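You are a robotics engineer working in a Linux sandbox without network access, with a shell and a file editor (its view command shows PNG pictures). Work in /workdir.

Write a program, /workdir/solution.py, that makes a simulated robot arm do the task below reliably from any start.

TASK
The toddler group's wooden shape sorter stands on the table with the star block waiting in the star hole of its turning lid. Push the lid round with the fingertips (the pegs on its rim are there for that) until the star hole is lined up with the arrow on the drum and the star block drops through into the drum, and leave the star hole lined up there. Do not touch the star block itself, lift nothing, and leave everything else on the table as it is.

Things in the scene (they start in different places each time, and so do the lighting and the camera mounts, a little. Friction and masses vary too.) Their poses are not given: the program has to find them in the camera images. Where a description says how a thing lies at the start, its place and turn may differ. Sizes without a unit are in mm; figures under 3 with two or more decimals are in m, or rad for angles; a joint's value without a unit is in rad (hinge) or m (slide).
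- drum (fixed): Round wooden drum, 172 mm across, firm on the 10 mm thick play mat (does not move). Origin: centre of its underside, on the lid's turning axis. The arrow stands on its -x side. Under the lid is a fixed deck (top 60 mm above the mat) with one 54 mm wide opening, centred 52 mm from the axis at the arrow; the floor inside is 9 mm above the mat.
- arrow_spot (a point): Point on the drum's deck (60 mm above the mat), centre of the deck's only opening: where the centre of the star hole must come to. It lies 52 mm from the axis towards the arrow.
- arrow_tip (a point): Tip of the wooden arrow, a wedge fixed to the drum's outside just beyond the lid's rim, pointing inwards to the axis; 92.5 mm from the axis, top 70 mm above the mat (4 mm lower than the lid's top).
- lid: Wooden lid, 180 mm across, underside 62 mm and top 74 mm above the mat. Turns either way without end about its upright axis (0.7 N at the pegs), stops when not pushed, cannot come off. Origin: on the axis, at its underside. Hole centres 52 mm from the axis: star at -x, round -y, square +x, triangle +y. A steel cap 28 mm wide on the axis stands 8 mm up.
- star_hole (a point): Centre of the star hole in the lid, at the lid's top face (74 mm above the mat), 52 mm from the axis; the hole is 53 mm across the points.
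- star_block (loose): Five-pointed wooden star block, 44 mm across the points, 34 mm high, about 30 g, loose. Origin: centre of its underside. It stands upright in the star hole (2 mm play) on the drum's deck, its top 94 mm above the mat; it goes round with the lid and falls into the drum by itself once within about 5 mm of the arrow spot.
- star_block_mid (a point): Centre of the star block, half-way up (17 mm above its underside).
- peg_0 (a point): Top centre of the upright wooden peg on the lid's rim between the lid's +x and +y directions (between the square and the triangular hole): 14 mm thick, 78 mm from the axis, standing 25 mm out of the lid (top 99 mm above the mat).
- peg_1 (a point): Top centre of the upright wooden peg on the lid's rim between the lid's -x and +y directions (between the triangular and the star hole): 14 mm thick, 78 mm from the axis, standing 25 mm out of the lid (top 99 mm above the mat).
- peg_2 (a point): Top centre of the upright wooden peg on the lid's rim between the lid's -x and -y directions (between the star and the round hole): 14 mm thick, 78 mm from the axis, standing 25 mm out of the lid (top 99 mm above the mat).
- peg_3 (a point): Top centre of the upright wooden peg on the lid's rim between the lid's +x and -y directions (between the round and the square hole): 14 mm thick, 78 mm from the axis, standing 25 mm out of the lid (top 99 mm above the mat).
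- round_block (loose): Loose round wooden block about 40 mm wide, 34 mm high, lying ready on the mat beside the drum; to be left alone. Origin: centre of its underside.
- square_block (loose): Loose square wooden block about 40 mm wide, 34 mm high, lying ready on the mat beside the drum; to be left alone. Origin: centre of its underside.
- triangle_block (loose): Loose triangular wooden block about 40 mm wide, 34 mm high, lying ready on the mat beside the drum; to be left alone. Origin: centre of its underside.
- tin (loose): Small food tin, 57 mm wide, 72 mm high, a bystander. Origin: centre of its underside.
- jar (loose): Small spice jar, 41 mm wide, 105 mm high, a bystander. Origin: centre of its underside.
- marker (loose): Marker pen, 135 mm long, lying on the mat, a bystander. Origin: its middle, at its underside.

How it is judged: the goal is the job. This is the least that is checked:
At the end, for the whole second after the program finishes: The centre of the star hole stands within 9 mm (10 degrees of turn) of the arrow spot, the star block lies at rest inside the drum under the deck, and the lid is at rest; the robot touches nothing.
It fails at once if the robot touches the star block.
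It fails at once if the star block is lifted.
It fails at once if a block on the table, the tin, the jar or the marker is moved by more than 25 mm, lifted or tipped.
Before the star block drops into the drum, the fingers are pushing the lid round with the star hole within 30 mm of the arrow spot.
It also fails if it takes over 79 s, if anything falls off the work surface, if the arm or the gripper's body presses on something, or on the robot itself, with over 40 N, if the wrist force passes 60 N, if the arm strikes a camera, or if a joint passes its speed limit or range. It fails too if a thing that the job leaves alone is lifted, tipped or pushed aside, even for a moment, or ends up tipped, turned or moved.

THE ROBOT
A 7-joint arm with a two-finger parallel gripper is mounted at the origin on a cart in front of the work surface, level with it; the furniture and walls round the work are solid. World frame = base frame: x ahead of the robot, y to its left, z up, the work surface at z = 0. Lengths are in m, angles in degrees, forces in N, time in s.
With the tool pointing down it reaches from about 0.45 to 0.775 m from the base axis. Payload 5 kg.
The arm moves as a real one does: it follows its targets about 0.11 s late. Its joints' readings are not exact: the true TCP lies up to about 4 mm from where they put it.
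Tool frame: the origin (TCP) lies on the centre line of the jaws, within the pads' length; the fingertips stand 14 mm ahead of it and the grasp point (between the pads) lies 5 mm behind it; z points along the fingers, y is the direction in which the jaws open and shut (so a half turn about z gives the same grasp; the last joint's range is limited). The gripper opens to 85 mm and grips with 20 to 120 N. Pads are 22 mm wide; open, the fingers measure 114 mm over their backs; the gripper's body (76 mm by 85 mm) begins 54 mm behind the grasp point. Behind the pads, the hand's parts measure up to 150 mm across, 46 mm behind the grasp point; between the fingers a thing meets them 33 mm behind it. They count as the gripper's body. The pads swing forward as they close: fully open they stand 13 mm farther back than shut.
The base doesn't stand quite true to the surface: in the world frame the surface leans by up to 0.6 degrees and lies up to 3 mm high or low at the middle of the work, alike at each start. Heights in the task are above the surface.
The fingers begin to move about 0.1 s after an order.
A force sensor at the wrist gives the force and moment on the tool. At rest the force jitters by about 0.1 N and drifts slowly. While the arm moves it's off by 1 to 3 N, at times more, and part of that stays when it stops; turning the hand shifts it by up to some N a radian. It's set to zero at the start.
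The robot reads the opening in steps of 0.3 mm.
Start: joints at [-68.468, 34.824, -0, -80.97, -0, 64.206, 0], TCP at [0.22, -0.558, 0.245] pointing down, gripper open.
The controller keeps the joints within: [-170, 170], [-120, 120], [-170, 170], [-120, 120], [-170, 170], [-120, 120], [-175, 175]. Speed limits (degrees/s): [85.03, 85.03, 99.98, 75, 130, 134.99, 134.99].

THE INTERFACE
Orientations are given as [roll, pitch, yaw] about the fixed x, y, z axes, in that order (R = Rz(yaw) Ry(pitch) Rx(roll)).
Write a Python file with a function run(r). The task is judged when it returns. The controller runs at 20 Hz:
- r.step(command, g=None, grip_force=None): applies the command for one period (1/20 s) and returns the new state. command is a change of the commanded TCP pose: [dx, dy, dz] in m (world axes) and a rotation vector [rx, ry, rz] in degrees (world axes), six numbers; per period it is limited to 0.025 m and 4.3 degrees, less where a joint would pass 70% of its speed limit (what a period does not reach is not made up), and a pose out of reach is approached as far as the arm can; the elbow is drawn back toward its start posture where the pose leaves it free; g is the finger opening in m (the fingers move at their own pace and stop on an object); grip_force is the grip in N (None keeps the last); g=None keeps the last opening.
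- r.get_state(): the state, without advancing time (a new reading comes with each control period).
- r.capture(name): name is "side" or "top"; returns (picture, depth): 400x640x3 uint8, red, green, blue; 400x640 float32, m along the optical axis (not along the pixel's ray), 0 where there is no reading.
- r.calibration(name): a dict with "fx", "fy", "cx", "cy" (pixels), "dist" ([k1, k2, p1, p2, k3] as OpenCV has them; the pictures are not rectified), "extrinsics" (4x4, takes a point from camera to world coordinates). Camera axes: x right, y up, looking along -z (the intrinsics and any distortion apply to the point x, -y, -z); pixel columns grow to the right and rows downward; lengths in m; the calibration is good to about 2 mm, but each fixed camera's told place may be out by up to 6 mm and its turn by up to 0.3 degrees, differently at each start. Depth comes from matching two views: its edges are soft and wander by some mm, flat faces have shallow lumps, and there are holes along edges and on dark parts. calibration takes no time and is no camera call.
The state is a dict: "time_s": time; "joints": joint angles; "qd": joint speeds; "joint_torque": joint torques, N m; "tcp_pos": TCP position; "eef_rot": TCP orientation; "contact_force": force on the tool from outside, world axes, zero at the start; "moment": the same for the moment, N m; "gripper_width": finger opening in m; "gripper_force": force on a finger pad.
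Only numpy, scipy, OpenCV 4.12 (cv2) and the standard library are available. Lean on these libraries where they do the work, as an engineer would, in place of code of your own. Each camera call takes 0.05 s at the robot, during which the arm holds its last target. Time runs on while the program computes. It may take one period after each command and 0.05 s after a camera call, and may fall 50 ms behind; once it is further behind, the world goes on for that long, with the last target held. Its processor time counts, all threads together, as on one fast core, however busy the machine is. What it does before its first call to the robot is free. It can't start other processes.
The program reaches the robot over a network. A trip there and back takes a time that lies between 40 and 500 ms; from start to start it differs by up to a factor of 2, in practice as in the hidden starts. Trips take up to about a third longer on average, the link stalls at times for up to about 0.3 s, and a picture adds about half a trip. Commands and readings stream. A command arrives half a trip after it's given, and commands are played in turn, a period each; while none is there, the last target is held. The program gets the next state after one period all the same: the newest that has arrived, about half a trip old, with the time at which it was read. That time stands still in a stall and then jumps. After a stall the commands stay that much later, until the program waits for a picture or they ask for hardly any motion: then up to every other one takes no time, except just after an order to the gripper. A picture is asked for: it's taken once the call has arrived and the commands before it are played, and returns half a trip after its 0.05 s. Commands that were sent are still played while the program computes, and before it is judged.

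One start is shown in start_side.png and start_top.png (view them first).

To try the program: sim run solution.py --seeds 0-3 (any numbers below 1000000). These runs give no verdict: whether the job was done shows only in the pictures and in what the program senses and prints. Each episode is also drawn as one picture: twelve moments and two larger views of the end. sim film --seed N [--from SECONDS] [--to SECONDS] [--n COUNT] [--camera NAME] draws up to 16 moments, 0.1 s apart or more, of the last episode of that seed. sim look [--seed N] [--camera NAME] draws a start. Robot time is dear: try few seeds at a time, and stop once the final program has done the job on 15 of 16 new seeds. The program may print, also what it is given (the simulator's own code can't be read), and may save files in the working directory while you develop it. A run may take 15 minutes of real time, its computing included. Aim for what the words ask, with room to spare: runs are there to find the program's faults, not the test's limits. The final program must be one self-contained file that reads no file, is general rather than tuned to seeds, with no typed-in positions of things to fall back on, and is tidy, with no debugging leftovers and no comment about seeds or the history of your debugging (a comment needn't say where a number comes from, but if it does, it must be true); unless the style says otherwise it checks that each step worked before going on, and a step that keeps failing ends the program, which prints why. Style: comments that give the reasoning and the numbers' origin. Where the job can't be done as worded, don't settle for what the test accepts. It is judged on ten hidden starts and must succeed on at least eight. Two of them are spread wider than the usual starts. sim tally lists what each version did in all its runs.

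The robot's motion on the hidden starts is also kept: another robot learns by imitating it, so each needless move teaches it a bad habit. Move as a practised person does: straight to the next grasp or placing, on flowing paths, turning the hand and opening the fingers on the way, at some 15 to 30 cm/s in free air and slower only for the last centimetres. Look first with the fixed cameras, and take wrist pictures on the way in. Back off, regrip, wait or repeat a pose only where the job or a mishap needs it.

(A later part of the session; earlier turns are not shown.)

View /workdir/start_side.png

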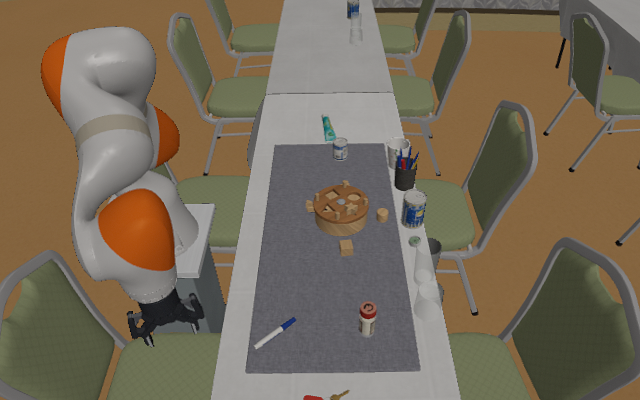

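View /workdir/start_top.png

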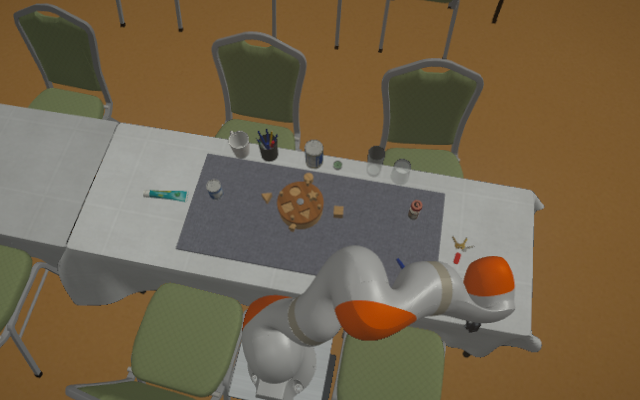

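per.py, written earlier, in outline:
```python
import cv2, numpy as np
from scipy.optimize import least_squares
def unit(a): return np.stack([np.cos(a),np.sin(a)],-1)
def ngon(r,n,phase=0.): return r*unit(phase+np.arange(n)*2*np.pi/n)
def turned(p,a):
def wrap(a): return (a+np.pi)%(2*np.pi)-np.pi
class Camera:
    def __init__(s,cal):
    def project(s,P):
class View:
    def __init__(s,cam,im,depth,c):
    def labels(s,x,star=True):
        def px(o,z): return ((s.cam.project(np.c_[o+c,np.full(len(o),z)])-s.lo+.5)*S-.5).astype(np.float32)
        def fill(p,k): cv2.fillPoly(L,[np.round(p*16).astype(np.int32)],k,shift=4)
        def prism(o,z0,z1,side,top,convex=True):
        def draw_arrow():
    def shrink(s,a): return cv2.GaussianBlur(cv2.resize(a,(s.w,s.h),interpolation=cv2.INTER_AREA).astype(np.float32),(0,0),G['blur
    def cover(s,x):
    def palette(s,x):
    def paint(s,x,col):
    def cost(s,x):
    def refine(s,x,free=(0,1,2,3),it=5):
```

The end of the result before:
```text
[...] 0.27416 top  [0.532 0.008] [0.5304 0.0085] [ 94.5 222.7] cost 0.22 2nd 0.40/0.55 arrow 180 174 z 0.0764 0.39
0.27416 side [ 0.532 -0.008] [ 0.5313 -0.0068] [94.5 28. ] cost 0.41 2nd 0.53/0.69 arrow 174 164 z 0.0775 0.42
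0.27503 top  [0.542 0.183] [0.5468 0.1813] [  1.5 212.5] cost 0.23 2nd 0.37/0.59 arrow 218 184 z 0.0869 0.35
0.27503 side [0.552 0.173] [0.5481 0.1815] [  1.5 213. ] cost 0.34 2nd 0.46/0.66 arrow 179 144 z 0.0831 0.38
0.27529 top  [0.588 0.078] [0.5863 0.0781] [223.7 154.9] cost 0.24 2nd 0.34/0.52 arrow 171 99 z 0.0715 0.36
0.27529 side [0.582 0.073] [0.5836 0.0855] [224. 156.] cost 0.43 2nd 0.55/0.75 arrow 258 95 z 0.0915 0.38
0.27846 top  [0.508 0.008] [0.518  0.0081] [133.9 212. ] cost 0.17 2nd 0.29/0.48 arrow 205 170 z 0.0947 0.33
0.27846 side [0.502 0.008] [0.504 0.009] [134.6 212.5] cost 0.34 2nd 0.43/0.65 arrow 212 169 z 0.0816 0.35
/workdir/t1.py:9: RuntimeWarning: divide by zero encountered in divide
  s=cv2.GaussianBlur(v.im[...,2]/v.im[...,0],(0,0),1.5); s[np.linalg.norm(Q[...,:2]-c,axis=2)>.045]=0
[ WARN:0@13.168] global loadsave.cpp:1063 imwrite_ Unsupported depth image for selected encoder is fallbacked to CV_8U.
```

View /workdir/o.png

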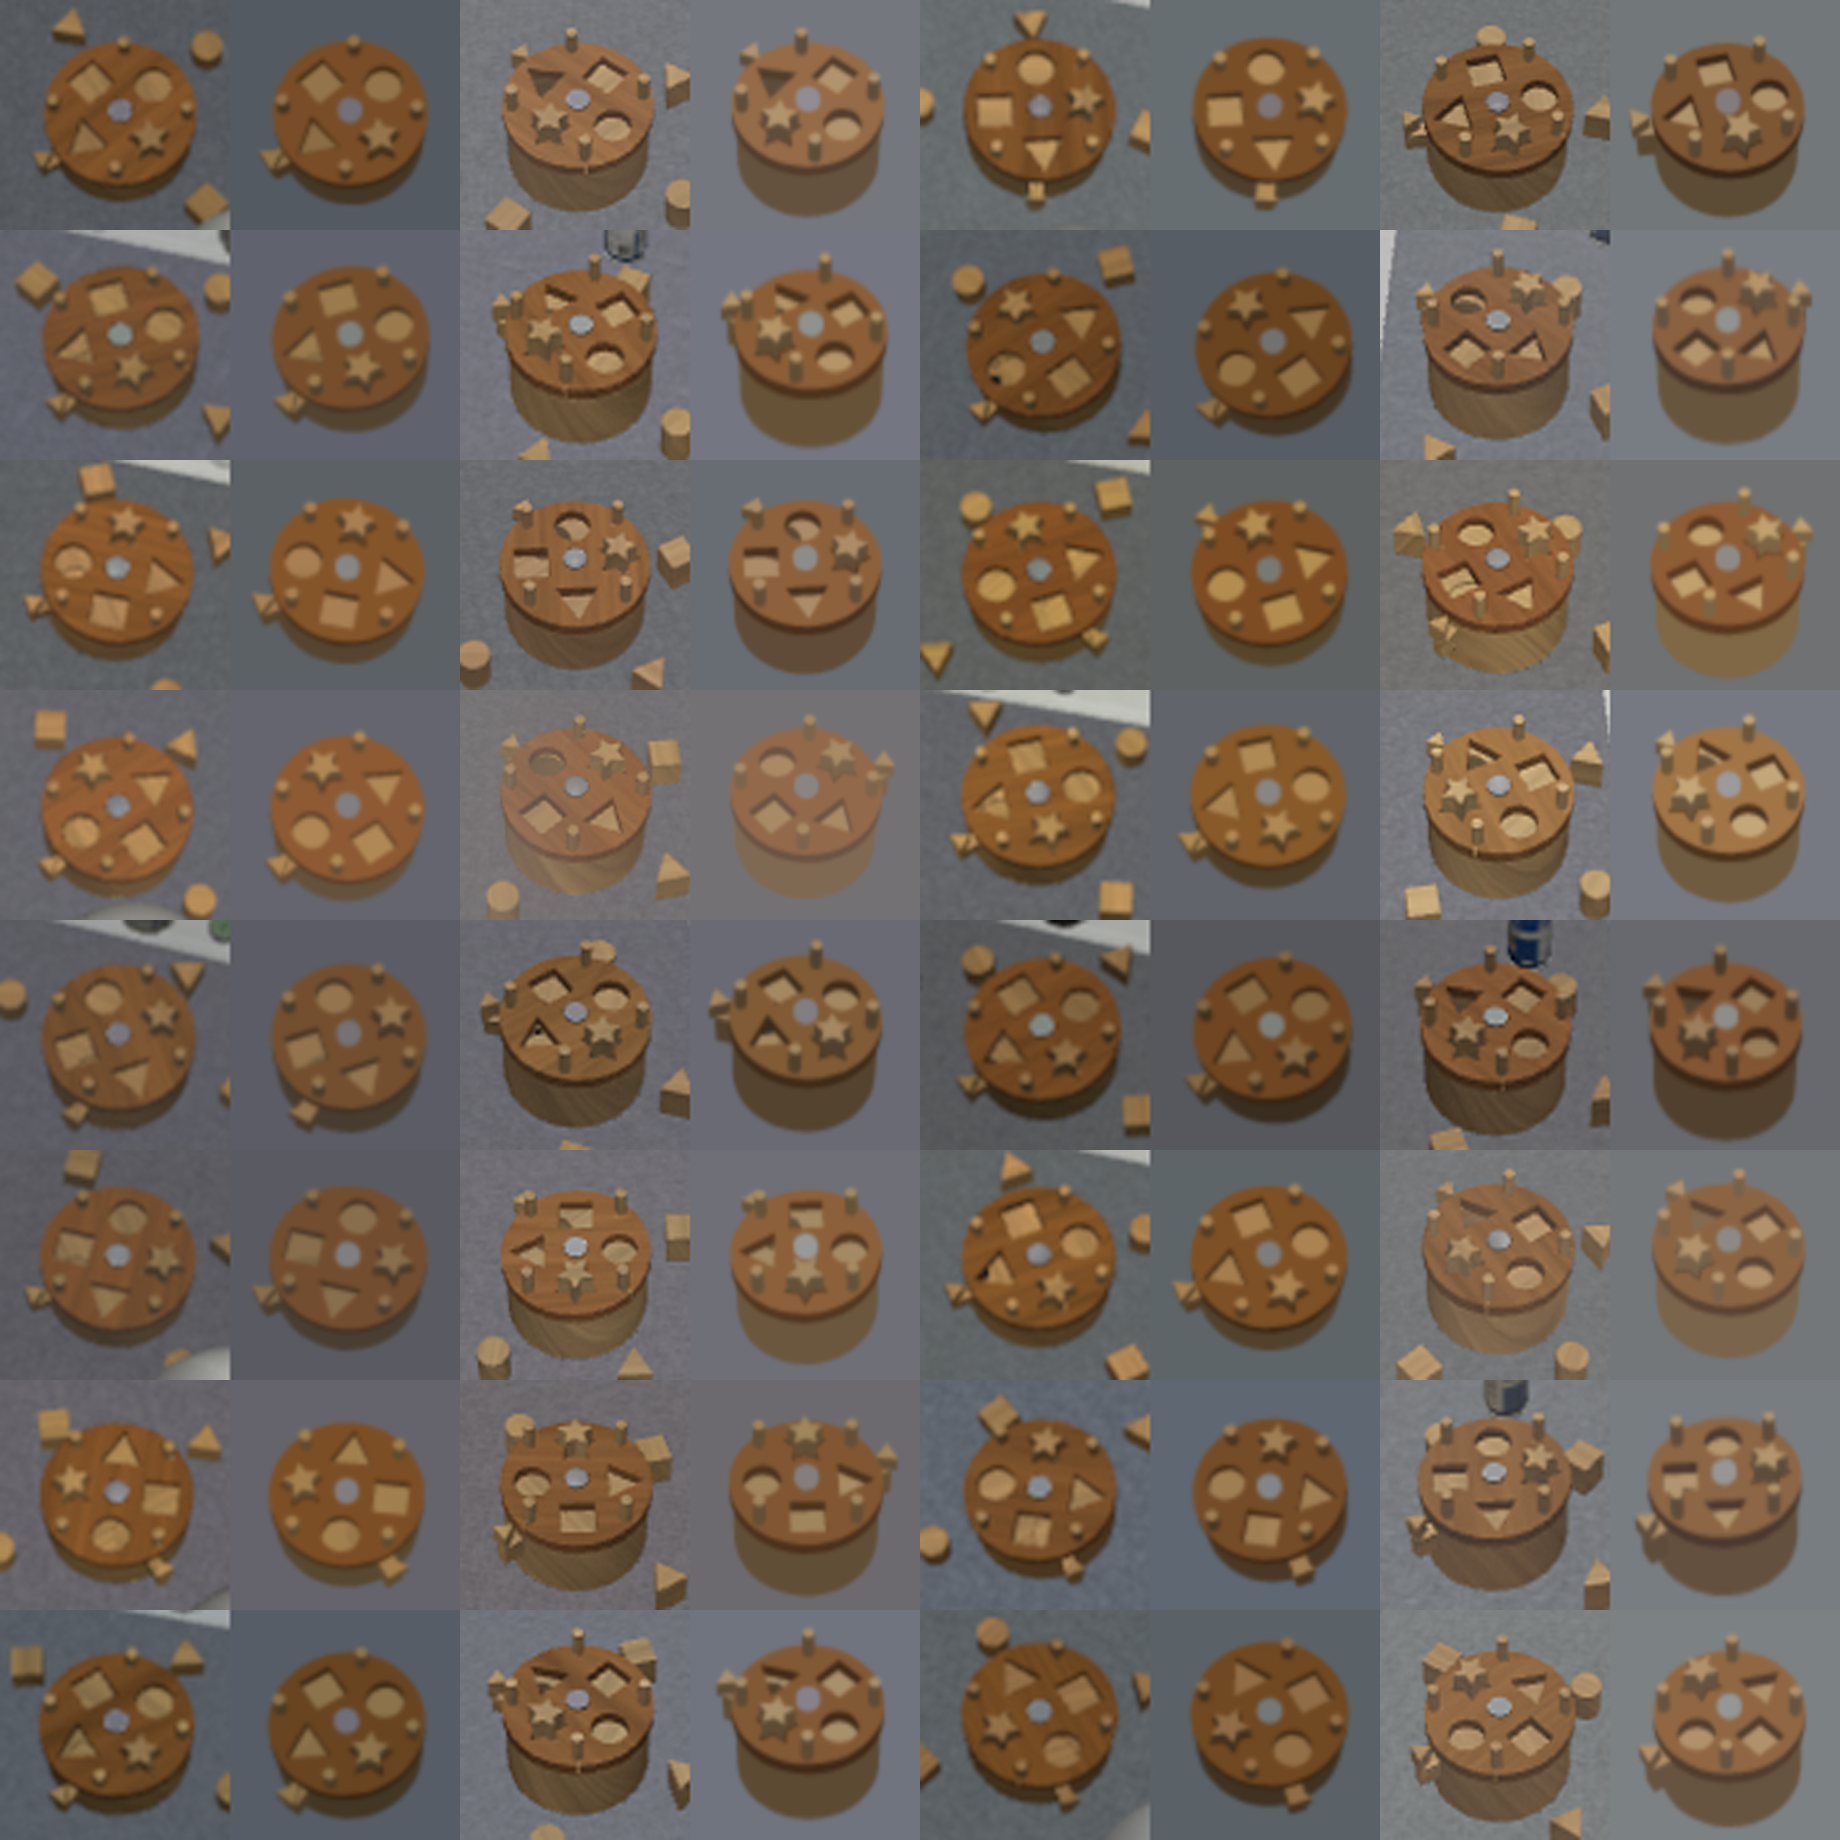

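```bash
cd /workdir; cat > t2.py <<'E'
import per
from per import *
import pickle,glob
res=pickle.load(open('res.pkl','rb')); V=[]
for f in sorted(glob.glob('data/c_*.pkl')):
    o=pickle.load(open(f,'rb'))
    ar=[res[f,n][3] for n in('top','side') if 1.9<res[f,n][3]<4.3] or [np.radians(230)]
    line=f[7:14]; E=[]
    for n in('top','side'):
        cam=Camera(o[n+'_cal']); im,d=o[n][0]; x=res[f,n].copy(); x[3]=ar[0]; v=View(cam,im,d,x[:2]); x=v.refine(x); V.append([v,x])
        P=(cam.pos+cam.rays*d[...,None])[d>0]
        m=(abs(P[:,0]-.57)<.16)&(abs(P[:,1])<.38)&(abs(P[:,2]-.01)<.022)&(np.linalg.norm(P[:,:2]-x[:2],axis=1)>.13)
        Q=P[m]; A=np.c_[Q[:,:2]-x[:2],np.ones(len(Q))]; k=least_squares(lambda k:A@k-Q[:,2],[0,0,.01],loss='cauchy',f_scale=.003).x
        ray=np.array([*x[:2],LID_Z])-cam.pos; p=cam.pos+ray*(k[2]+.074-cam.pos[2])/ray[2]; E.append(p)
        line+=' | tilt %5.2f %5.2f z %5.1f'%(*np.degrees(k[:2]),k[2]*1e3-10)
        if n=='side':
            m=(P[:,0]>.6)&(P[:,0]<.95)&(abs(P[:,1])<.45)&(P[:,2]>.13); line+=' clutter xmin %.3f zmax %.3f'%((np.percentile(P[m,0],2),P[m,2].max()) if m.any() else (0,0))
    print(line,' d3',((E[0]-E[1])*1e3).round(1),'d2',((V[-2][1]-V[-1][1])[:2]*1e3).round(1))
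def tot(): return sum(np.log1p(((v.paint(x,c)-v.im)[m]**2).sum(1)/400).sum() for (v,x),(c,m) in zip(V,PAL))
for it in range(4):
    PAL=[v.palette(x) for v,x in V]
    for k in G:
        st={'inner':.03,'blur':.07}.get(k,.001 if k not in('b_bot','b_top') else .002); b=tot()
        for s in(st,-st):
            while True:
                G[k]+=s; t=tot()
                if t<b: b=t
                else: G[k]-=s;break
    for e in V: e[1]=e[0].refine(e[1])
    print(round(b),{k:round(v,4) for k,v in G.items()})
D=np.degrees([V[i][1][2:]-V[i+1][1][2:] for i in range(0,32,2)]); print(D.round(1).T, D.mean(0),D.std(0))
E
OMP_NUM_THREADS=1 python3 t2.py
```

```text
0.24863 | tilt -0.05  0.75 z  -7.4 | tilt -0.56  0.74 z  -3.4 clutter xmin 0.817 zmax 0.131  d3 [-0.9  4.4 -4. ] d2 [-4.2  7.3]
0.24903 | tilt  0.74  0.11 z   7.0 | tilt  0.02  0.45 z  -8.5 clutter xmin 0.000 zmax 0.000  d3 [-8.  -6.6 15.5] d2 [-4.5  2.1]
0.24919 | tilt -0.01  0.63 z  12.3 | tilt -0.34  0.84 z   1.3 clutter xmin 0.000 zmax 0.000  d3 [12.9  1.8 11. ] d2 [19.   2.7]
0.24979 | tilt -0.37  0.50 z  -7.1 | tilt  0.13  0.70 z   2.6 clutter xmin 0.785 zmax 0.134  d3 [ 6.8  0.8 -9.7] d2 [ 3.9 -4.1]
0.25031 | tilt  0.37  0.42 z  -2.0 | tilt -0.37  0.72 z  -2.8 clutter xmin 0.797 zmax 0.131  d3 [ 7.5 -5.   0.8] d2 [ 6.7 -2.2]
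0.25052 | tilt  0.14  0.96 z  -3.8 | tilt -0.52  0.63 z  -1.8 clutter xmin 0.799 zmax 0.131  d3 [-6.8 12.9 -2. ] d2 [-8.6 14.4]
0.26134 | tilt -0.63  0.65 z  -5.1 | tilt -0.21  0.59 z  -0.2 clutter xmin 0.790 zmax 0.132  d3 [ 3.  -4.5 -5. ] d2 [ 0.6 -4.4]
0.26429 | tilt  0.00  0.69 z   6.4 | tilt  0.38  0.64 z   0.0 clutter xmin 0.791 zmax 0.136  d3 [ 0.8 -5.2  6.4] d2 [ 3.9 -4.7]
0.26740 | tilt  0.32  0.45 z  -5.4 | tilt  0.37  0.55 z   6.0 clutter xmin 0.796 zmax 0.140  d3 [ -4.    1.2 -11.4] d2 [-7.1 -6.4]
0.26881 | tilt -0.30  0.67 z  -0.9 | tilt  0.16  0.34 z   1.0 clutter xmin 0.818 zmax 0.131  d3 [ 8.9  1.8 -1.9] d2 [8.4 0.2]
0.27015 | tilt -0.11  0.65 z   4.0 | tilt  0.13  0.60 z   0.8 clutter xmin 0.799 zmax 0.132  d3 [-3.   6.6  3.2] d2 [-1.1  6.1]
0.27299 | tilt  0.05  0.55 z  -3.0 | tilt  0.14  0.82 z  10.2 clutter xmin 0.789 zmax 0.143  d3 [ -9.8   6.4 -13.2] d2 [-11.6  -5.4]
0.27416 | tilt  0.39  0.47 z  -3.8 | tilt  0.36  0.48 z  -3.0 clutter xmin 0.000 zmax 0.000  d3 [ 1.  12.3 -0.8] d2 [-0.9 15.1]
0.27503 | tilt -0.53  0.48 z   5.0 | tilt  0.13  0.51 z   0.1 clutter xmin 0.795 zmax 0.131  d3 [-3.6 -1.1  4.9] d2 [-1.3 -0.2]
0.27529 | tilt -0.09  0.15 z -10.2 | tilt -0.36  0.82 z   8.4 clutter xmin 0.790 zmax 0.137  d3 [  7.7   4.3 -18.5] d2 [ 2.7 -7.3]
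0.27846 | tilt -0.11  0.35 z  14.2 | tilt -0.12  0.81 z  -1.2 clutter xmin 0.000 zmax 0.000  d3 [ 7.7 -4.  15.4] d2 [14.  -0.9]
23708 {'round': 0.022, 'square': 0.02, 'tri': 0.028, 'inner': 0.47, 'a_out': 0.113, 'a_w': 0.012, 'a_z': 0.045, 'b_out': 0.108, 'b_w': 0.008, 'b_top': 0.061, 'b_bot': 0.041, 'blur': 0.53}
23418 {'round': 0.022, 'square': 0.02, 'tri': 0.028, 'inner': 0.44, 'a_out': 0.113, 'a_w': 0.011, 'a_z': 0.045, 'b_out': 0.11, 'b_w': 0.007, 'b_top': 0.061, 'b_bot': 0.041, 'blur': 0.53}
23355 {'round': 0.022, 'square': 0.02, 'tri': 0.028, 'inner': 0.44, 'a_out': 0.113, 'a_w': 0.011, 'a_z': 0.045, 'b_out': 0.11, 'b_w': 0.007, 'b_top': 0.061, 'b_bot': 0.041, 'blur': 0.53}
23338 {'round': 0.022, 'square': 0.02, 'tri': 0.028, 'inner': 0.44, 'a_out': 0.113, 'a_w': 0.011, 'a_z': 0.045, 'b_out': 0.11, 'b_w': 0.007, 'b_top': 0.061, 'b_bot': 0.041, 'blur': 0.53}
[[-0.6  0.2  0.   0.1 -0.1 -0.2 -0.2 -0.8  0.3 -0.7 -0.1 -0.7  0.1 -0.
  -0.4 -0.7]
 [-0.2  0.2  0.4 -0.2 -0.1  0.  -0.3 -0.1  0.6 -0.5  0.1 -0.6 -0.4 -0.3
  -0.8 -0.4]] [-0.23901495 -0.16372672] [0.34562959 0.36777264]
```

```bash
cd /workdir; cat > solution.py <<'E'
"""Turn the shape sorter's lid by one of its pegs until the star block drops in.

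1. Look. A model of the sorter is drawn into both cameras' pictures and fitted
   to them, which gives the lid's axis and the bearings of the star and arrow.
2. Push. The shut fingertips come down behind a peg far from the star and
   sweep it round, the hand turning with the lid.
3. Finish. The cameras' mounting errors blur the axis by some millimetres but
   hardly affect bearings. So the sweep stops a little short, one picture
   tells how much turn is left, and the hand adds just that and lifts off.
4. Check that the hole is at the arrow and the block gone; if not, push again.

Units are metres, radians and seconds. A bearing is an angle about the lid's
axis, counted from the world's x axis.
"""
from dataclasses import dataclass
from itertools import product

import cv2
import numpy as np
from scipy.ndimage import map_coordinates
from scipy.optimize import approx_fprime, least_squares

cv2.setNumThreads(1)  # all threads' time is charged, so more would gain nothing
DEG = np.pi / 180

# ---- The sorter: sizes from the task text, heights with the mat added.
MAT_Z = 0.010
DECK_Z, LID_UNDER_Z, ARROW_Z, LID_Z, CAP_Z, STAR_Z, PEG_Z = (
    MAT_Z + h for h in (0.060, 0.062, 0.070, 0.074, 0.082, 0.094, 0.099))
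DRUM_R, LID_R, CAP_R, PEG_R = 0.086, 0.090, 0.014, 0.007
OPENING_R, STAR_R, STAR_HOLE_R = 0.027, 0.022, 0.0265
HOLE_ORBIT, PEG_ORBIT, ARROW_TIP_ORBIT = 0.052, 0.078, 0.0925
# Sizes the text leaves out, measured by fitting the model to camera pictures.
ROUND_HOLE_R, SQUARE_HOLE_R, TRIANGLE_HOLE_R = 0.022, 0.0283, 0.028  # to the corners
STAR_WAIST = 0.44  # radius of the star's notches over that of its points
WEDGE = np.array([[ARROW_TIP_ORBIT, 0], [0.113, -0.011], [0.113, 0.011]])
BRACKET = np.array([[DRUM_R, -0.007], [0.110, -0.007], [0.110, 0.007], [DRUM_R, 0.007]])
BRACKET_Z = (0.041, 0.061)  # the wedge stands on this bracket
PIXEL_BLUR = 0.55  # the cameras' softness, as a Gaussian's sigma in pixels

# ---- The hand. A pose is [x, y, z, yaw] of the TCP, the tool pointing down.
PERIOD = 0.05
TIP_AHEAD = 0.014  # fingertips ahead of the TCP (task text)
# About half-way up the 25 mm peg, as table and arm may each be some mm out.
PUSH_Z = LID_Z + 0.011 + TIP_AHEAD
# The tips then clear the tallest thing on the mat, the jar, by 45 mm.
HOVER_Z = PUSH_Z + 0.065
# How far the TCP trails the peg it pushes: a finger's thickness and the peg's radius.
TRAIL = np.arcsin((0.010 + PEG_R) / PEG_ORBIT)
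# The fingers land this far from the peg and stop this far short of the goal:
# 19 mm of arc, well above the error of the cameras and the arm together.
LEEWAY = 14 * DEG
REACH = (0.45, 0.775)  # task text
MAX_TWIST = 165 * DEG  # the last joint stops at 175 degrees
TRAVEL_SPEED, LIFT_SPEED = 0.28, 0.18
# Under the controller's 86 degrees/s, which must never clip a command: what it
# clips is lost. At the pegs SWEEP_RATE is 9 cm/s.
YAW_RATE, SWEEP_RATE = 75 * DEG, 65 * DEG
MAX_FORCE = 15.0  # N; the lid needs 0.7 N and the sensor errs by about 3 N

# The block falls within 5 mm of the spot, which is 5.5 degrees of turn.
LINED_UP = 4 * DEG
MAX_PUSHES = 4


class Failure(Exception):
    """The job cannot go on."""


class Mishap(Exception):
    """This push went wrong; a fresh one may still work."""


# ---------------------------------------------------------------- geometry

def wrap(angle):
    return (angle + np.pi) % (2 * np.pi) - np.pi


def unit(angle):
    return np.stack([np.cos(angle), np.sin(angle)], axis=-1)


def azimuth(xy):
    return np.arctan2(xy[..., 1], xy[..., 0])


def turned(outline, angle):
    return outline @ unit(np.array([angle, angle + np.pi / 2]))


def polygon(radius, corners, phase=0.0):
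    return radius * unit(phase + np.arange(corners) * 2 * np.pi / corners)


def at_height(xy, z):
    return np.column_stack([xy, np.full(len(xy), z)])


# Outlines in the lid's plane, with the star on the +x axis. The star and the
# triangle point outwards.
HOLE_CENTRE = np.array([HOLE_ORBIT, 0.0])
UNIT_STAR = polygon(1.0, 10) * np.tile([1.0, STAR_WAIST], 5)[:, None]
OTHER_HOLES = (turned(polygon(ROUND_HOLE_R, 16) + HOLE_CENTRE, 90 * DEG),
               turned(polygon(SQUARE_HOLE_R, 4, 45 * DEG) + HOLE_CENTRE, 180 * DEG),
               turned(polygon(TRIANGLE_HOLE_R, 3) + HOLE_CENTRE, 270 * DEG))


# -------------------------------------------------------------- perception

# Kinds of surface. Each gets its colour from the picture, as the light varies.
SURFACES = MAT, DRUM_SIDE, LID_SIDE, LID_TOP, PALE_TOP, PALE_SIDE, STEEL, INSIDE = range(8)
SUPERSAMPLE = 4  # the lid is only about 55 pixels wide, so draw it finer
COLOUR_SPREAD = 12.0  # grey levels put down to grain and shading; more is an outlier
MIN_SEEN = 0.4  # share of the lid a camera must see for its picture to be used


class Camera:
    def __init__(self, robot, name):
        cal = robot.calibration(name)
        self.robot, self.name = robot, name
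        self.matrix = np.array([[cal["fx"], 0, cal["cx"]], [0, cal["fy"], cal["cy"]], [0, 0, 1]])
        self.dist = np.asarray(cal["dist"], float)
        to_world = np.asarray(cal["extrinsics"], float)
        self.rotation = to_world[:3, :3] * [1, -1, -1]  # to OpenCV's camera axes
        self.position = to_world[:3, 3]
        pixels = np.dstack(np.meshgrid(np.arange(640.0), np.arange(400.0)))
        flat = cv2.undistortPoints(pixels.reshape(-1, 1, 2), self.matrix, self.dist)
        self.rays = np.dstack([flat.reshape(400, 640, 2), np.ones((400, 640))]) @ self.rotation.T

    def project(self, points):
        local = (points - self.position) @ self.rotation
        return cv2.projectPoints(local, np.zeros(3), np.zeros(3), self.matrix, self.dist)[0][:, 0]

    def shoot(self):
        """The picture, and each pixel's world point (NaN without a depth reading)."""
        picture, depth = self.robot.capture(self.name)
        return picture, self.position + self.rays * np.where(depth > 0, depth, np.nan)[..., None]


class View:
    """One picture cropped round the sorter, and the model drawn to match it.

    `axis` is where this camera sees the lid's axis. Each camera keeps its own,
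    since their mounting errors differ by more than a pixel.
    """

    def __init__(self, camera, shot, axis):
        self.camera, self.axis = camera, np.array(axis)
        ring = axis + polygon(0.135, 12)  # the arrow's reach and 2 cm to spare
        corners = camera.project(np.vstack([at_height(ring, BRACKET_Z[0]), at_height(ring, PEG_Z)]))
        self.corner = np.maximum(corners.min(axis=0).astype(int), 0)
        far = corners.max(axis=0).astype(int)
        window = np.s_[self.corner[1]:far[1], self.corner[0]:far[0]]
        self.picture = shot[0][window].astype(np.float32)
        self.height = shot[1][window][..., 2]
        self.rays = camera.rays[window]
        # The robot hides the sorter where depth reads well above the pegs, or
        # where the picture is black: the fingers give little depth.
        brightness = self.picture.max(axis=2)
        robot = (self.height > PEG_Z + 0.03) | (brightness < 0.4 * np.median(brightness))
        self.clear = cv2.dilate(robot.astype(np.uint8), np.ones((3, 3), np.uint8)) == 0
        self.on_lid = np.linalg.norm(self.on_plane(LID_Z) - axis, axis=2) < LID_R
        self.seen = self.clear[self.on_lid].mean()
        self.palette = None

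    def on_plane(self, z):
        """Where each pixel's ray meets the level plane at height z."""
        eye = self.camera.position
        return eye[:2] + self.rays[..., :2] * (z - eye[2]) / self.rays[..., 2:]

    def centre_on_cap(self):
        """Move the axis to the steel cap, the one grey spot amid the wood."""
        greyness = cv2.GaussianBlur(self.picture[..., 2] / (self.picture[..., 0] + 1), (0, 0), 1.5)
        spots = self.on_plane(CAP_Z)
        near = np.linalg.norm(spots - self.axis, axis=2) < LID_R / 2
        self.axis = spots[near][np.argmax((greyness * self.clear)[near])]

    def draw(self, axis, star, arrow, block):
        """A supersampled map of the model's surfaces, painted from back to front."""
        canvas = np.full(np.multiply(self.height.shape, SUPERSAMPLE), MAT, np.uint8)
        towards_camera = self.camera.position[:2] - axis

        def pixels(outline, z):
            uv = self.camera.project(at_height(outline + axis, z))
            return ((uv - self.corner + 0.5) * SUPERSAMPLE - 0.5).astype(np.float32)

        def fill(points, surface):
            cv2.fillPoly(canvas, [np.round(points * 16).astype(np.int32)], surface, shift=4)

        def prism(outline, z0, z1, side, top):
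            low, high = pixels(outline, z0), pixels(outline, z1)
            if cv2.isContourConvex(high):
                fill(cv2.convexHull(np.vstack([low, high])), side)
            else:
                for i in range(len(outline)):
                    fill(np.array([low[i - 1], low[i], high[i], high[i - 1]]), side)
            fill(high, top)

        def fill_overlap(a, b, surface):
            area, overlap = cv2.intersectConvexConvex(a, b)
            if area > 0:
                fill(overlap, surface)
            return overlap if area > 0 else None

        parts = [(polygon(DRUM_R, 32), MAT_Z, DECK_Z, DRUM_SIDE, DRUM_SIDE)]
        opening = None
        if arrow is not None:
            pointer = [(turned(BRACKET, arrow), *BRACKET_Z, PALE_SIDE, PALE_TOP),
                       (turned(WEDGE, arrow), BRACKET_Z[1], ARROW_Z, PALE_SIDE, PALE_TOP)]
            parts = parts + pointer if unit(arrow) @ towards_camera > 0 else pointer + parts
            opening = pixels(polygon(OPENING_R, 16) + HOLE_ORBIT * unit(arrow), DECK_Z)
        for part in parts + [(polygon(LID_R, 32), LID_UNDER_Z, LID_Z, LID_SIDE, LID_TOP)]:
            prism(*part)

        # A hole shows its wall, below that the deck, and there perhaps the deck's opening.
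        for hole in OTHER_HOLES:
            mouth = pixels(turned(hole, star), LID_Z)
            fill(mouth, LID_SIDE)
            deck = fill_overlap(mouth, pixels(turned(hole, star), LID_UNDER_Z), PALE_TOP)
            if deck is not None and opening is not None:
                fill_overlap(deck, opening, INSIDE)
        fill(pixels(turned(UNIT_STAR * STAR_HOLE_R + HOLE_CENTRE, star), LID_Z), LID_SIDE)

        uprights = [(polygon(CAP_R, 12), LID_Z, CAP_Z, STEEL, STEEL)]
        uprights += [(polygon(PEG_R, 10) + peg, LID_Z, PEG_Z, PALE_SIDE, PALE_TOP)
                     for peg in polygon(PEG_ORBIT, 4, star + 45 * DEG)]
        if block:
            uprights.append((turned(UNIT_STAR * STAR_R + HOLE_CENTRE, star),
                             LID_Z, STAR_Z, PALE_SIDE, PALE_TOP))
        for part in sorted(uprights, key=lambda part: part[0].mean(axis=0) @ towards_camera):
            prism(*part)
        return canvas

    def as_camera_sees(self, fine):
        small = cv2.resize(fine, self.height.shape[::-1], interpolation=cv2.INTER_AREA)
        return cv2.GaussianBlur(small.astype(np.float32), (0, 0), PIXEL_BLUR)

    def learn_colours(self, star, arrow):
        """Solve for the colour of each surface, given how much of each pixel it covers."""
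        canvas = self.draw(self.axis, star, arrow, True)
        cover = np.dstack([self.as_camera_sees(cv2.compare(canvas, s, cv2.CMP_EQ)) for s in SURFACES]) / 255
        used = self.clear & (cv2.erode(cover[..., MAT], np.ones((5, 5), np.uint8)) < 0.5)
        cover, colours = cover[used], self.picture[used]
        # The slight pull to the mean colour settles surfaces that are out of sight.
        palette = np.linalg.solve(cover.T @ cover + 0.1 * np.eye(len(SURFACES)),
                                  cover.T @ colours + 0.1 * colours.mean(axis=0))
        self.palette = np.zeros((256, 1, 3), np.uint8)
        self.palette[:len(SURFACES), 0] = np.clip(palette, 0, 255)
        return robust_cost(cover @ palette - colours) / len(colours)

    def errors(self, star, arrow, block=True, axis=None):
        """The model's colours less the picture's, wherever the robot is not in the way."""
        canvas = self.draw(self.axis if axis is None else axis, star, arrow, block)
        return (self.as_camera_sees(cv2.applyColorMap(canvas, self.palette)) - self.picture)[self.clear].ravel()

    def drop_below_lid(self, points):
        """How far below the lid's top the depth reads towards these points (NaN if unread)."""
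        uv = self.camera.project(points + [*self.axis, 0]) - self.corner
        lid = np.nanmedian(self.height[self.on_lid & self.clear])  # cancels the depth's bias
        return lid - map_coordinates(self.height, uv.T[::-1], order=0, mode="nearest")


def robust_cost(errors):
    return np.log1p((errors / COLOUR_SPREAD) ** 2).sum()


def refine(errors, guess, steps):
    """Robust least squares. The steps are coarse, as a drawn model changes in jumps."""
    return guess + least_squares(
        lambda d: errors(guess + d), np.zeros(len(guess)), x_scale=steps,
        jac=lambda d: approx_fprime(guess + d, errors, steps),
        loss="cauchy", f_scale=COLOUR_SPREAD, max_nfev=6, ftol=1e-3).x


def find_disc(clouds):
    """Rough axis: the best lid-sized disc of points at the lid's height, bare around."""
    cell, span = 0.005, REACH[1] + LID_R
    edges = np.arange(0, span, cell), np.arange(-span, span, cell)
    points = np.vstack([cloud[np.abs(cloud[..., 2] - LID_Z) < 0.022] for cloud in clouds])
    filled = np.histogram2d(points[:, 0], points[:, 1], bins=edges)[0] > 0
    offsets = np.arange(-24, 25) * cell
    radius = np.hypot(*np.meshgrid(offsets, offsets))
    disc, surround = radius < LID_R, (radius > LID_R + 0.01) & (radius < LID_R + 0.03)
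    score = cv2.filter2D(filled.astype(np.float32), -1, (1.0 * disc - surround) / disc.sum())
    if score.max() < 0.4:
        raise Failure("found no lid-sized disc on the table")
    i, j = np.unravel_index(score.argmax(), score.shape)
    return np.array([edges[0][i], edges[1][j]]) + cell / 2


def find_arrow(views, star):
    """Rough bearing of the arrow, from colour and height together.

    The loose blocks are of the same wood, but their tops are 40 mm below the
    lid's and the arrow's only 4 mm. A bearing at which a camera reads nearer
    the former is ruled out.
    """
    bearings = np.arange(0, 360, 4) * DEG
    tops = at_height(WEDGE[:, 0].mean() * unit(bearings), ARROW_Z)
    bearings = bearings[~np.any([view.drop_below_lid(tops) > 0.028 for view in views], axis=0)]
    if not len(bearings):
        raise Failure("found no arrow beside the lid")
    return min(bearings, key=lambda b: sum(robust_cost(view.errors(star, b)) for view in views))


class Sorter:
    """What the cameras know of the sorter: axis, bearings, and whether the block is still up."""

    def __init__(self, robot):
        cameras = [Camera(robot, name) for name in ("side", "top")]
        shots = [camera.shoot() for camera in cameras]
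        rough = find_disc([cloud for _, cloud in shots])
        views = [View(camera, shot, rough) for camera, shot in zip(cameras, shots)]
        self.views = views = [view for view in views if view.seen > MIN_SEEN]
        if not views:
            raise Failure("the sorter is hidden from both cameras")
        for view in views:
            view.centre_on_cap()
        star = min(np.arange(0, 360, 10) * DEG,
                   key=lambda b: sum(view.learn_colours(b, None) for view in views))
        star, _ = self.fit(star, None)
        self.star, self.arrow = self.fit(star, find_arrow(views, star))
        self.misfit = [view.learn_colours(self.star, self.arrow) for view in views]
        self.axis = np.mean([view.axis for view in views], axis=0)
        self.block_up = True

    def fit(self, star, arrow):
        """Refine the two bearings, which the views share, and each view's own axis."""
        for view in self.views:
            view.learn_colours(star, arrow)

        def errors(p):
            return np.concatenate([view.errors(p[0], None if arrow is None else p[1], axis=axis)
                                   for view, axis in zip(self.views, p[2:].reshape(-1, 2))])

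        guess = np.concatenate([[star, arrow or 0.0], *(view.axis for view in self.views)])
        best = refine(errors, guess, np.array([DEG, DEG] + [0.001] * (len(guess) - 2)))
        for view, axis in zip(self.views, best[2:].reshape(-1, 2)):
            view.axis = axis
        for view in self.views:
            view.learn_colours(best[0], None if arrow is None else best[1])
        return best[0], best[1]

    def look_again(self, expected):
        """Measure the star's bearing anew, with the first camera that sees enough."""
        for first in self.views:
            view = View(first.camera, first.camera.shoot(), first.axis)
            view.palette = first.palette
            if view.seen > MIN_SEEN:
                break
        else:
            raise Mishap("the arm hides the lid from both cameras")

        def cost(bearing, block=True):
            return robust_cost(view.errors(bearing, self.arrow, block))

        star = min(expected + np.arange(0, 360, 8) * DEG, key=cost)
        self.block_up = cost(star, True) < cost(star, False)
        self.star = refine(lambda p: view.errors(p[0], self.arrow, self.block_up),
                           np.array([star]), np.array([DEG]))[0]
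        self.last = view

    @property
    def turn_left(self):
        return wrap(self.arrow - self.star)


# ------------------------------------------------------------------ motion

def progress(duration, ramp):
    """0 to 1, a value per period: `duration` at full rate, eased in and out over `ramp`."""
    cruise = np.ones(max(1, int(np.ceil(duration / PERIOD))))
    rate = np.convolve(cruise, np.hanning(round(ramp / PERIOD) + 2)[1:-1])
    return np.concatenate([[0.0], np.cumsum(rate) / rate.sum()])


def travel(start, goal):
    """Steps of a free move. It swings about the base, as a chord could pass too near it."""
    def polar(pose):
        return np.array([np.hypot(*pose[:2]), azimuth(pose), pose[2], pose[3]])

    change = polar(goal) - polar(start)
    length = np.linalg.norm(change[:3] * [1, polar(start)[0] + change[0] / 2, 1])
    turn = max(abs(change[3]), abs(change[3] - change[1]))  # of the hand, of the last joint
    path = polar(start) + np.outer(progress(max(length / TRAVEL_SPEED, turn / YAW_RATE), 0.7), change)
    return np.diff(np.column_stack([path[:, :1] * unit(path[:, 1]), path[:, 2:]]), axis=0)


def vertical(rise):
    return np.outer(np.diff(progress(abs(rise) / LIFT_SPEED, 0.45)), [0, 0, rise, 0])


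def sweep(bearing, turn):
    """Steps along the pegs' circle from `bearing`, the hand turning with the lid."""
    path = bearing + turn * progress(abs(turn) / SWEEP_RATE, 0.45)
    return np.diff(np.column_stack([at_height(PEG_ORBIT * unit(path), 0.0), path]), axis=0)


def blend(first, second, overlap):
    """Join two moves without a stop: the second begins `overlap` before the first ends."""
    begin = max(0, len(first) - round(overlap / PERIOD))
    steps = np.zeros((max(len(first), begin + len(second)), 4))
    steps[:len(first)] += first
    steps[begin:begin + len(second)] += second
    return steps


class Hand:
    """Streams moves to the arm, fingers shut, and keeps count of the commanded pose."""

    def __init__(self, robot):
        self.robot = robot
        state = robot.get_state()
        yaw, base = state["eef_rot"][2] * DEG, azimuth(state["tcp_pos"])
        self.pose = np.array([*state["tcp_pos"], base + wrap(yaw - base)])

    def move(self, steps, guarded=True):
        for step in steps:
            state = self.robot.step([*step[:3], 0.0, 0.0, step[3] / DEG], g=0.0)
            self.pose += step
            force = np.linalg.norm(state["contact_force"])
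            if guarded and force > MAX_FORCE:
                raise Mishap(f"the hand met {force:.0f} N")

    def settle(self):
        """Let the arm, which runs 0.11 s late, catch up before a picture."""
        self.move(np.zeros((2, 4)))

    def check_arrived(self):
        miss = np.linalg.norm(self.robot.get_state()["tcp_pos"] - self.pose[:3])
        if miss > 0.006:
            raise Mishap(f"the hand is {miss * 1000:.0f} mm from where it was sent")


@dataclass
class Push:
    peg: float      # bearing of the peg, counted from the star
    turn: float     # signed turn of the lid
    landing: float  # bearing at which the fingers come down
    yaw: float      # of the hand there: a finger's 22 mm wide back faces the peg


def plan_push(sorter, pose, turn_left, shunned_peg):
    """Choose peg, way round and hand yaw. Only the two pegs far from the star are used."""
    options = []
    for peg, laps, half_turns in product((-135 * DEG, 135 * DEG), (-1, 0, 1), (-1, 0, 1)):
        turn = turn_left + laps * 2 * np.pi
        landing = wrap(sorter.star + peg - np.sign(turn) * (TRAIL + LEEWAY))
        yaw = landing + half_turns * np.pi
        swept = np.linspace(0, turn + np.sign(turn) * LEEWAY, 30)
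        path = sorter.axis + PEG_ORBIT * unit(landing + swept)
        if np.abs(yaw + swept - azimuth(path)).max() > MAX_TWIST:
            continue
        radius = np.linalg.norm(path, axis=1)
        beyond_reach = max(0.0, REACH[0] - radius.min(), radius.max() - REACH[1])
        # Ending on the side camera's side of the lid, the hand hides more of it.
        towards_camera = azimuth(sorter.views[0].camera.position[:2] - sorter.axis)
        hiding = np.cos(landing + swept[-1] - towards_camera)
        # In radians of lid turn. Turning the hand on the way there is nearly free.
        cost = (abs(turn) + 0.1 * abs(yaw - pose[3]) + 0.4 * hiding
                + 50 * beyond_reach + 1.0 * (peg == shunned_peg))
        options.append((cost, Push(peg, turn, landing, yaw)))
    if not options:
        raise Failure("no push keeps the wrist within its range")
    return min(options, key=lambda option: option[0])[1]


def push_lid(hand, sorter, push):
    """Land behind the peg, push it round by push.turn and lift off."""
    way = np.sign(push.turn)
    start, goal = sorter.star, sorter.star + push.turn
    hover = np.array([*(sorter.axis + PEG_ORBIT * unit(push.landing)), HOVER_Z, push.yaw])
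    # The overlaps round off the corners, yet the tips are over the landing
    # place before they pass the pegs' tops, and down before they meet the peg.
    steps = blend(travel(hand.pose, hover), vertical(PUSH_Z - HOVER_Z), 0.45)
    # Crossing the leeway takes up as much of the sweep as stopping short saves.
    hand.move(blend(steps, sweep(push.landing, push.turn), 0.25))
    bearing = push.landing + push.turn

    for _ in range(6):
        hand.settle()
        expected = bearing + way * TRAIL - push.peg
        sorter.look_again(expected)
        hand.check_arrived()
        lead = way * wrap(sorter.star - expected)
        left = way * wrap(goal - sorter.star)
        print(f"lead {lead / DEG:.1f}, left {left / DEG:.1f}, bearing {wrap(bearing) / DEG:.0f} way {way} seen {sorter.last.seen:.2f} {sorter.last.camera.name}")
        if lead < -1.5 * LEEWAY:
            raise Mishap("the fingers slipped past the peg")
        last = sweep(bearing, way * max(left, 0.0))
        bearing += way * max(left, 0.0)
        if left <= 0 or abs(wrap(sorter.star - start)) > 1.5 * DEG:
            # The lid has moved, so the finger is on the peg and turns it one to one.
            lift = blend(vertical(HOVER_Z - PUSH_Z), sweep(bearing, -way * 3 * DEG), np.inf)
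            hand.move(np.vstack([last, lift]))
            return
        # Not on the peg yet (a short push): going on by what is left cannot overshoot.
        hand.move(last)
    raise Mishap("the fingers did not meet the peg")


def do_job(robot):
    sorter = Sorter(robot)
    hand = Hand(robot)
    shunned_peg = None
    for _ in range(MAX_PUSHES):
        push = plan_push(sorter, hand.pose, sorter.turn_left, shunned_peg)
        print(f"turning the lid by {push.turn / DEG:.0f} degrees")
        try:
            push_lid(hand, sorter, push)
        except Mishap as mishap:
            print(f"{mishap}; lifting off")
            shunned_peg = push.peg
            hand.move(vertical(HOVER_Z - hand.pose[2]), guarded=False)
        sorter.look_again(sorter.arrow)
        print(f"the star hole is {sorter.turn_left / DEG:.1f} degrees from the arrow, "
              f"the block {'still up' if sorter.block_up else 'gone'}")
        if abs(sorter.turn_left) < LINED_UP and not sorter.block_up:
            return
    raise Failure(f"not done after {MAX_PUSHES} pushes")


def run(r):
    try:
        do_job(r)
        print("done")
    except (Failure, Mishap) as reason:
        print(f"gave up: {reason}")
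E
cat > t3.py <<'E'
import solution as s, pickle,glob,time,numpy as np
class R:
    def __init__(z,o): z.o=o
    def calibration(z,n): return z.o[n+'_cal']
    def capture(z,n): return z.o[n][0]
if __name__=="__main__":
 res=pickle.load(open('res.pkl','rb'))
 for f in sorted(glob.glob('data/c_*.pkl')):
    o=pickle.load(open(f,'rb')); t=time.process_time(); S=s.Sorter(R(o)); t=time.process_time()-t
    top=s.at_height(s.WEDGE[:,0].mean()*s.unit(S.arrow+np.array([-2,0,2])*s.DEG),s.ARROW_Z)
    B=np.arange(0,360,4)*s.DEG; ok=~np.any([v.drop_below_lid(s.at_height(s.WEDGE[:,0].mean()*s.unit(B),s.ARROW_Z))>.028 for v in S.views],0)
    st=S.star; t1=time.process_time(); S.look_again(st+.1); t1=time.process_time()-t1
    p=s.plan_push(S,np.array([.22,-.558,.245,-1.195]),S.turn_left,None)
    print(f[7:14],S.axis.round(4),np.degrees([st%(2*np.pi),S.star%(2*np.pi),S.arrow,res[f,'top'][2],res[f,'top'][3]]).round(1),np.round(S.misfit,2),[(v.drop_below_lid(top)*1e3).round() for v in S.views],np.degrees(B[ok]).round(),'%.2f %.2f'%(t,t1),np.degrees([p.peg,p.turn,p.landing,p.yaw]).round())
E
OMP_NUM_THREADS=1 python3 t3.py
```

```text
0.24863 [ 0.5164 -0.0097] [232.1 232.2 131.8 231.8 131.2] [0.72 0.46] [array([10., 16., 26.]), array([24., 23., 26.])] [132.] 0.51 0.10 [-135. -100.  124.  124.]
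0.24903 [ 0.5757 -0.1259] [285.9 285.8 189.3 286.  189.3] [1.   0.58] [array([12., 12., 11.]), array([14., 11., 26.])] [188. 192.] 0.55 0.11 [-135.  -97.  177.   -3.]
0.24919 [0.6202 0.1553] [210.5 210.5 152.5 210.5 152.1] [0.95 0.44] [array([12., nan, 12.]), array([12.,  6.,  6.])] [148. 152. 156. 160.] 0.47 0.10 [-135.  -58.  102.  102.]
0.24979 [0.4837 0.1819] [ 47.3  47.3 148.7  47.3 148.2] [0.88 0.48] [array([15., 15., 11.]), array([nan, 22., 17.])] [144. 148. 152. 156.] 0.46 0.10 [-135.  101. -114. -114.]
0.25031 [ 0.5935 -0.1006] [  0.5   0.5 124.    0.5 124. ] [0.66 0.49] [array([nan, nan,  4.]), array([17., 14., 10.])] [124. 128. 244.] 0.47 0.12 [-135.  123. -161. -161.]
0.25052 [0.5819 0.0596] [ 29.   28.9 231.5  28.9  55.7] [0.97 0.5 ] [array([33., 22., 13.]), array([14., nan, nan])] [232.] 0.53 0.10 [-135. -157.  -80.  100.]
0.26134 [ 0.5559 -0.1557] [ 43.5  43.7 140.2  43.3 139.3] [0.62 0.49] [array([9., 4., 8.]), array([34., 28., 28.])] [144.] 0.60 0.11 [-135.   96. -118. -118.]
0.26429 [ 0.6253 -0.0491] [204.2 204.5 133.  203.6 132.5] [0.9  0.58] [array([nan, nan, nan]), array([16., 23., 12.])] [132. 136. 140. 144.] 0.48 0.11 [-135.  -72.   96.   96.]
0.26740 [0.6125 0.0343] [303.8 303.6 165.8 303.9 164.9] [0.82 0.45] [array([nan, nan, 22.]), array([35., 29., 20.])] [168.] 0.50 0.11 [-135. -138. -165.   15.]
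0.26881 [0.6094 0.2052] [229.  229.4 143.4 228.7 142.7] [0.96 0.53] [array([10., 11.,  9.]), array([23., 23., 23.])] [140. 144. 148. 152.] 0.46 0.10 [-135.  -86.  121.  121.]
0.27015 [ 0.539  -0.0309] [269.8 269.8 128.  269.7 127.5] [0.8  0.36] [array([-14., -11., -10.]), array([24., 13.,  8.])] [128. 132. 136.] 0.46 0.11 [-135. -142.  161.  161.]
0.27299 [ 0.5794 -0.0011] [215.2 215.4 125.9 214.7 125.3] [0.62 0.64] [array([19.,  8., 17.]), array([43., 44., 25.])] [128. 132. 136. 292.] 0.55 0.11 [-135.  -90.  107.  107.]
Traceback (most recent call last):
  File "/workdir/t3.py", line 9, in <module>
    o=pickle.load(open(f,'rb')); t=time.process_time(); S=s.Sorter(R(o)); t=time.process_time()-t
                                                          ~~~~~~~~^^^^^^
  File "/workdir/solution.py", line 323, in __init__
    self.star, self.arrow = self.fit(star, find_arrow(views, star))
                                           ~~~~~~~~~~^^^^^^^^^^^^^
  File "/workdir/solution.py", line 303, in find_arrow
    raise Failure("found no arrow beside the lid")
solution.Failure: found no arrow beside the lid
```

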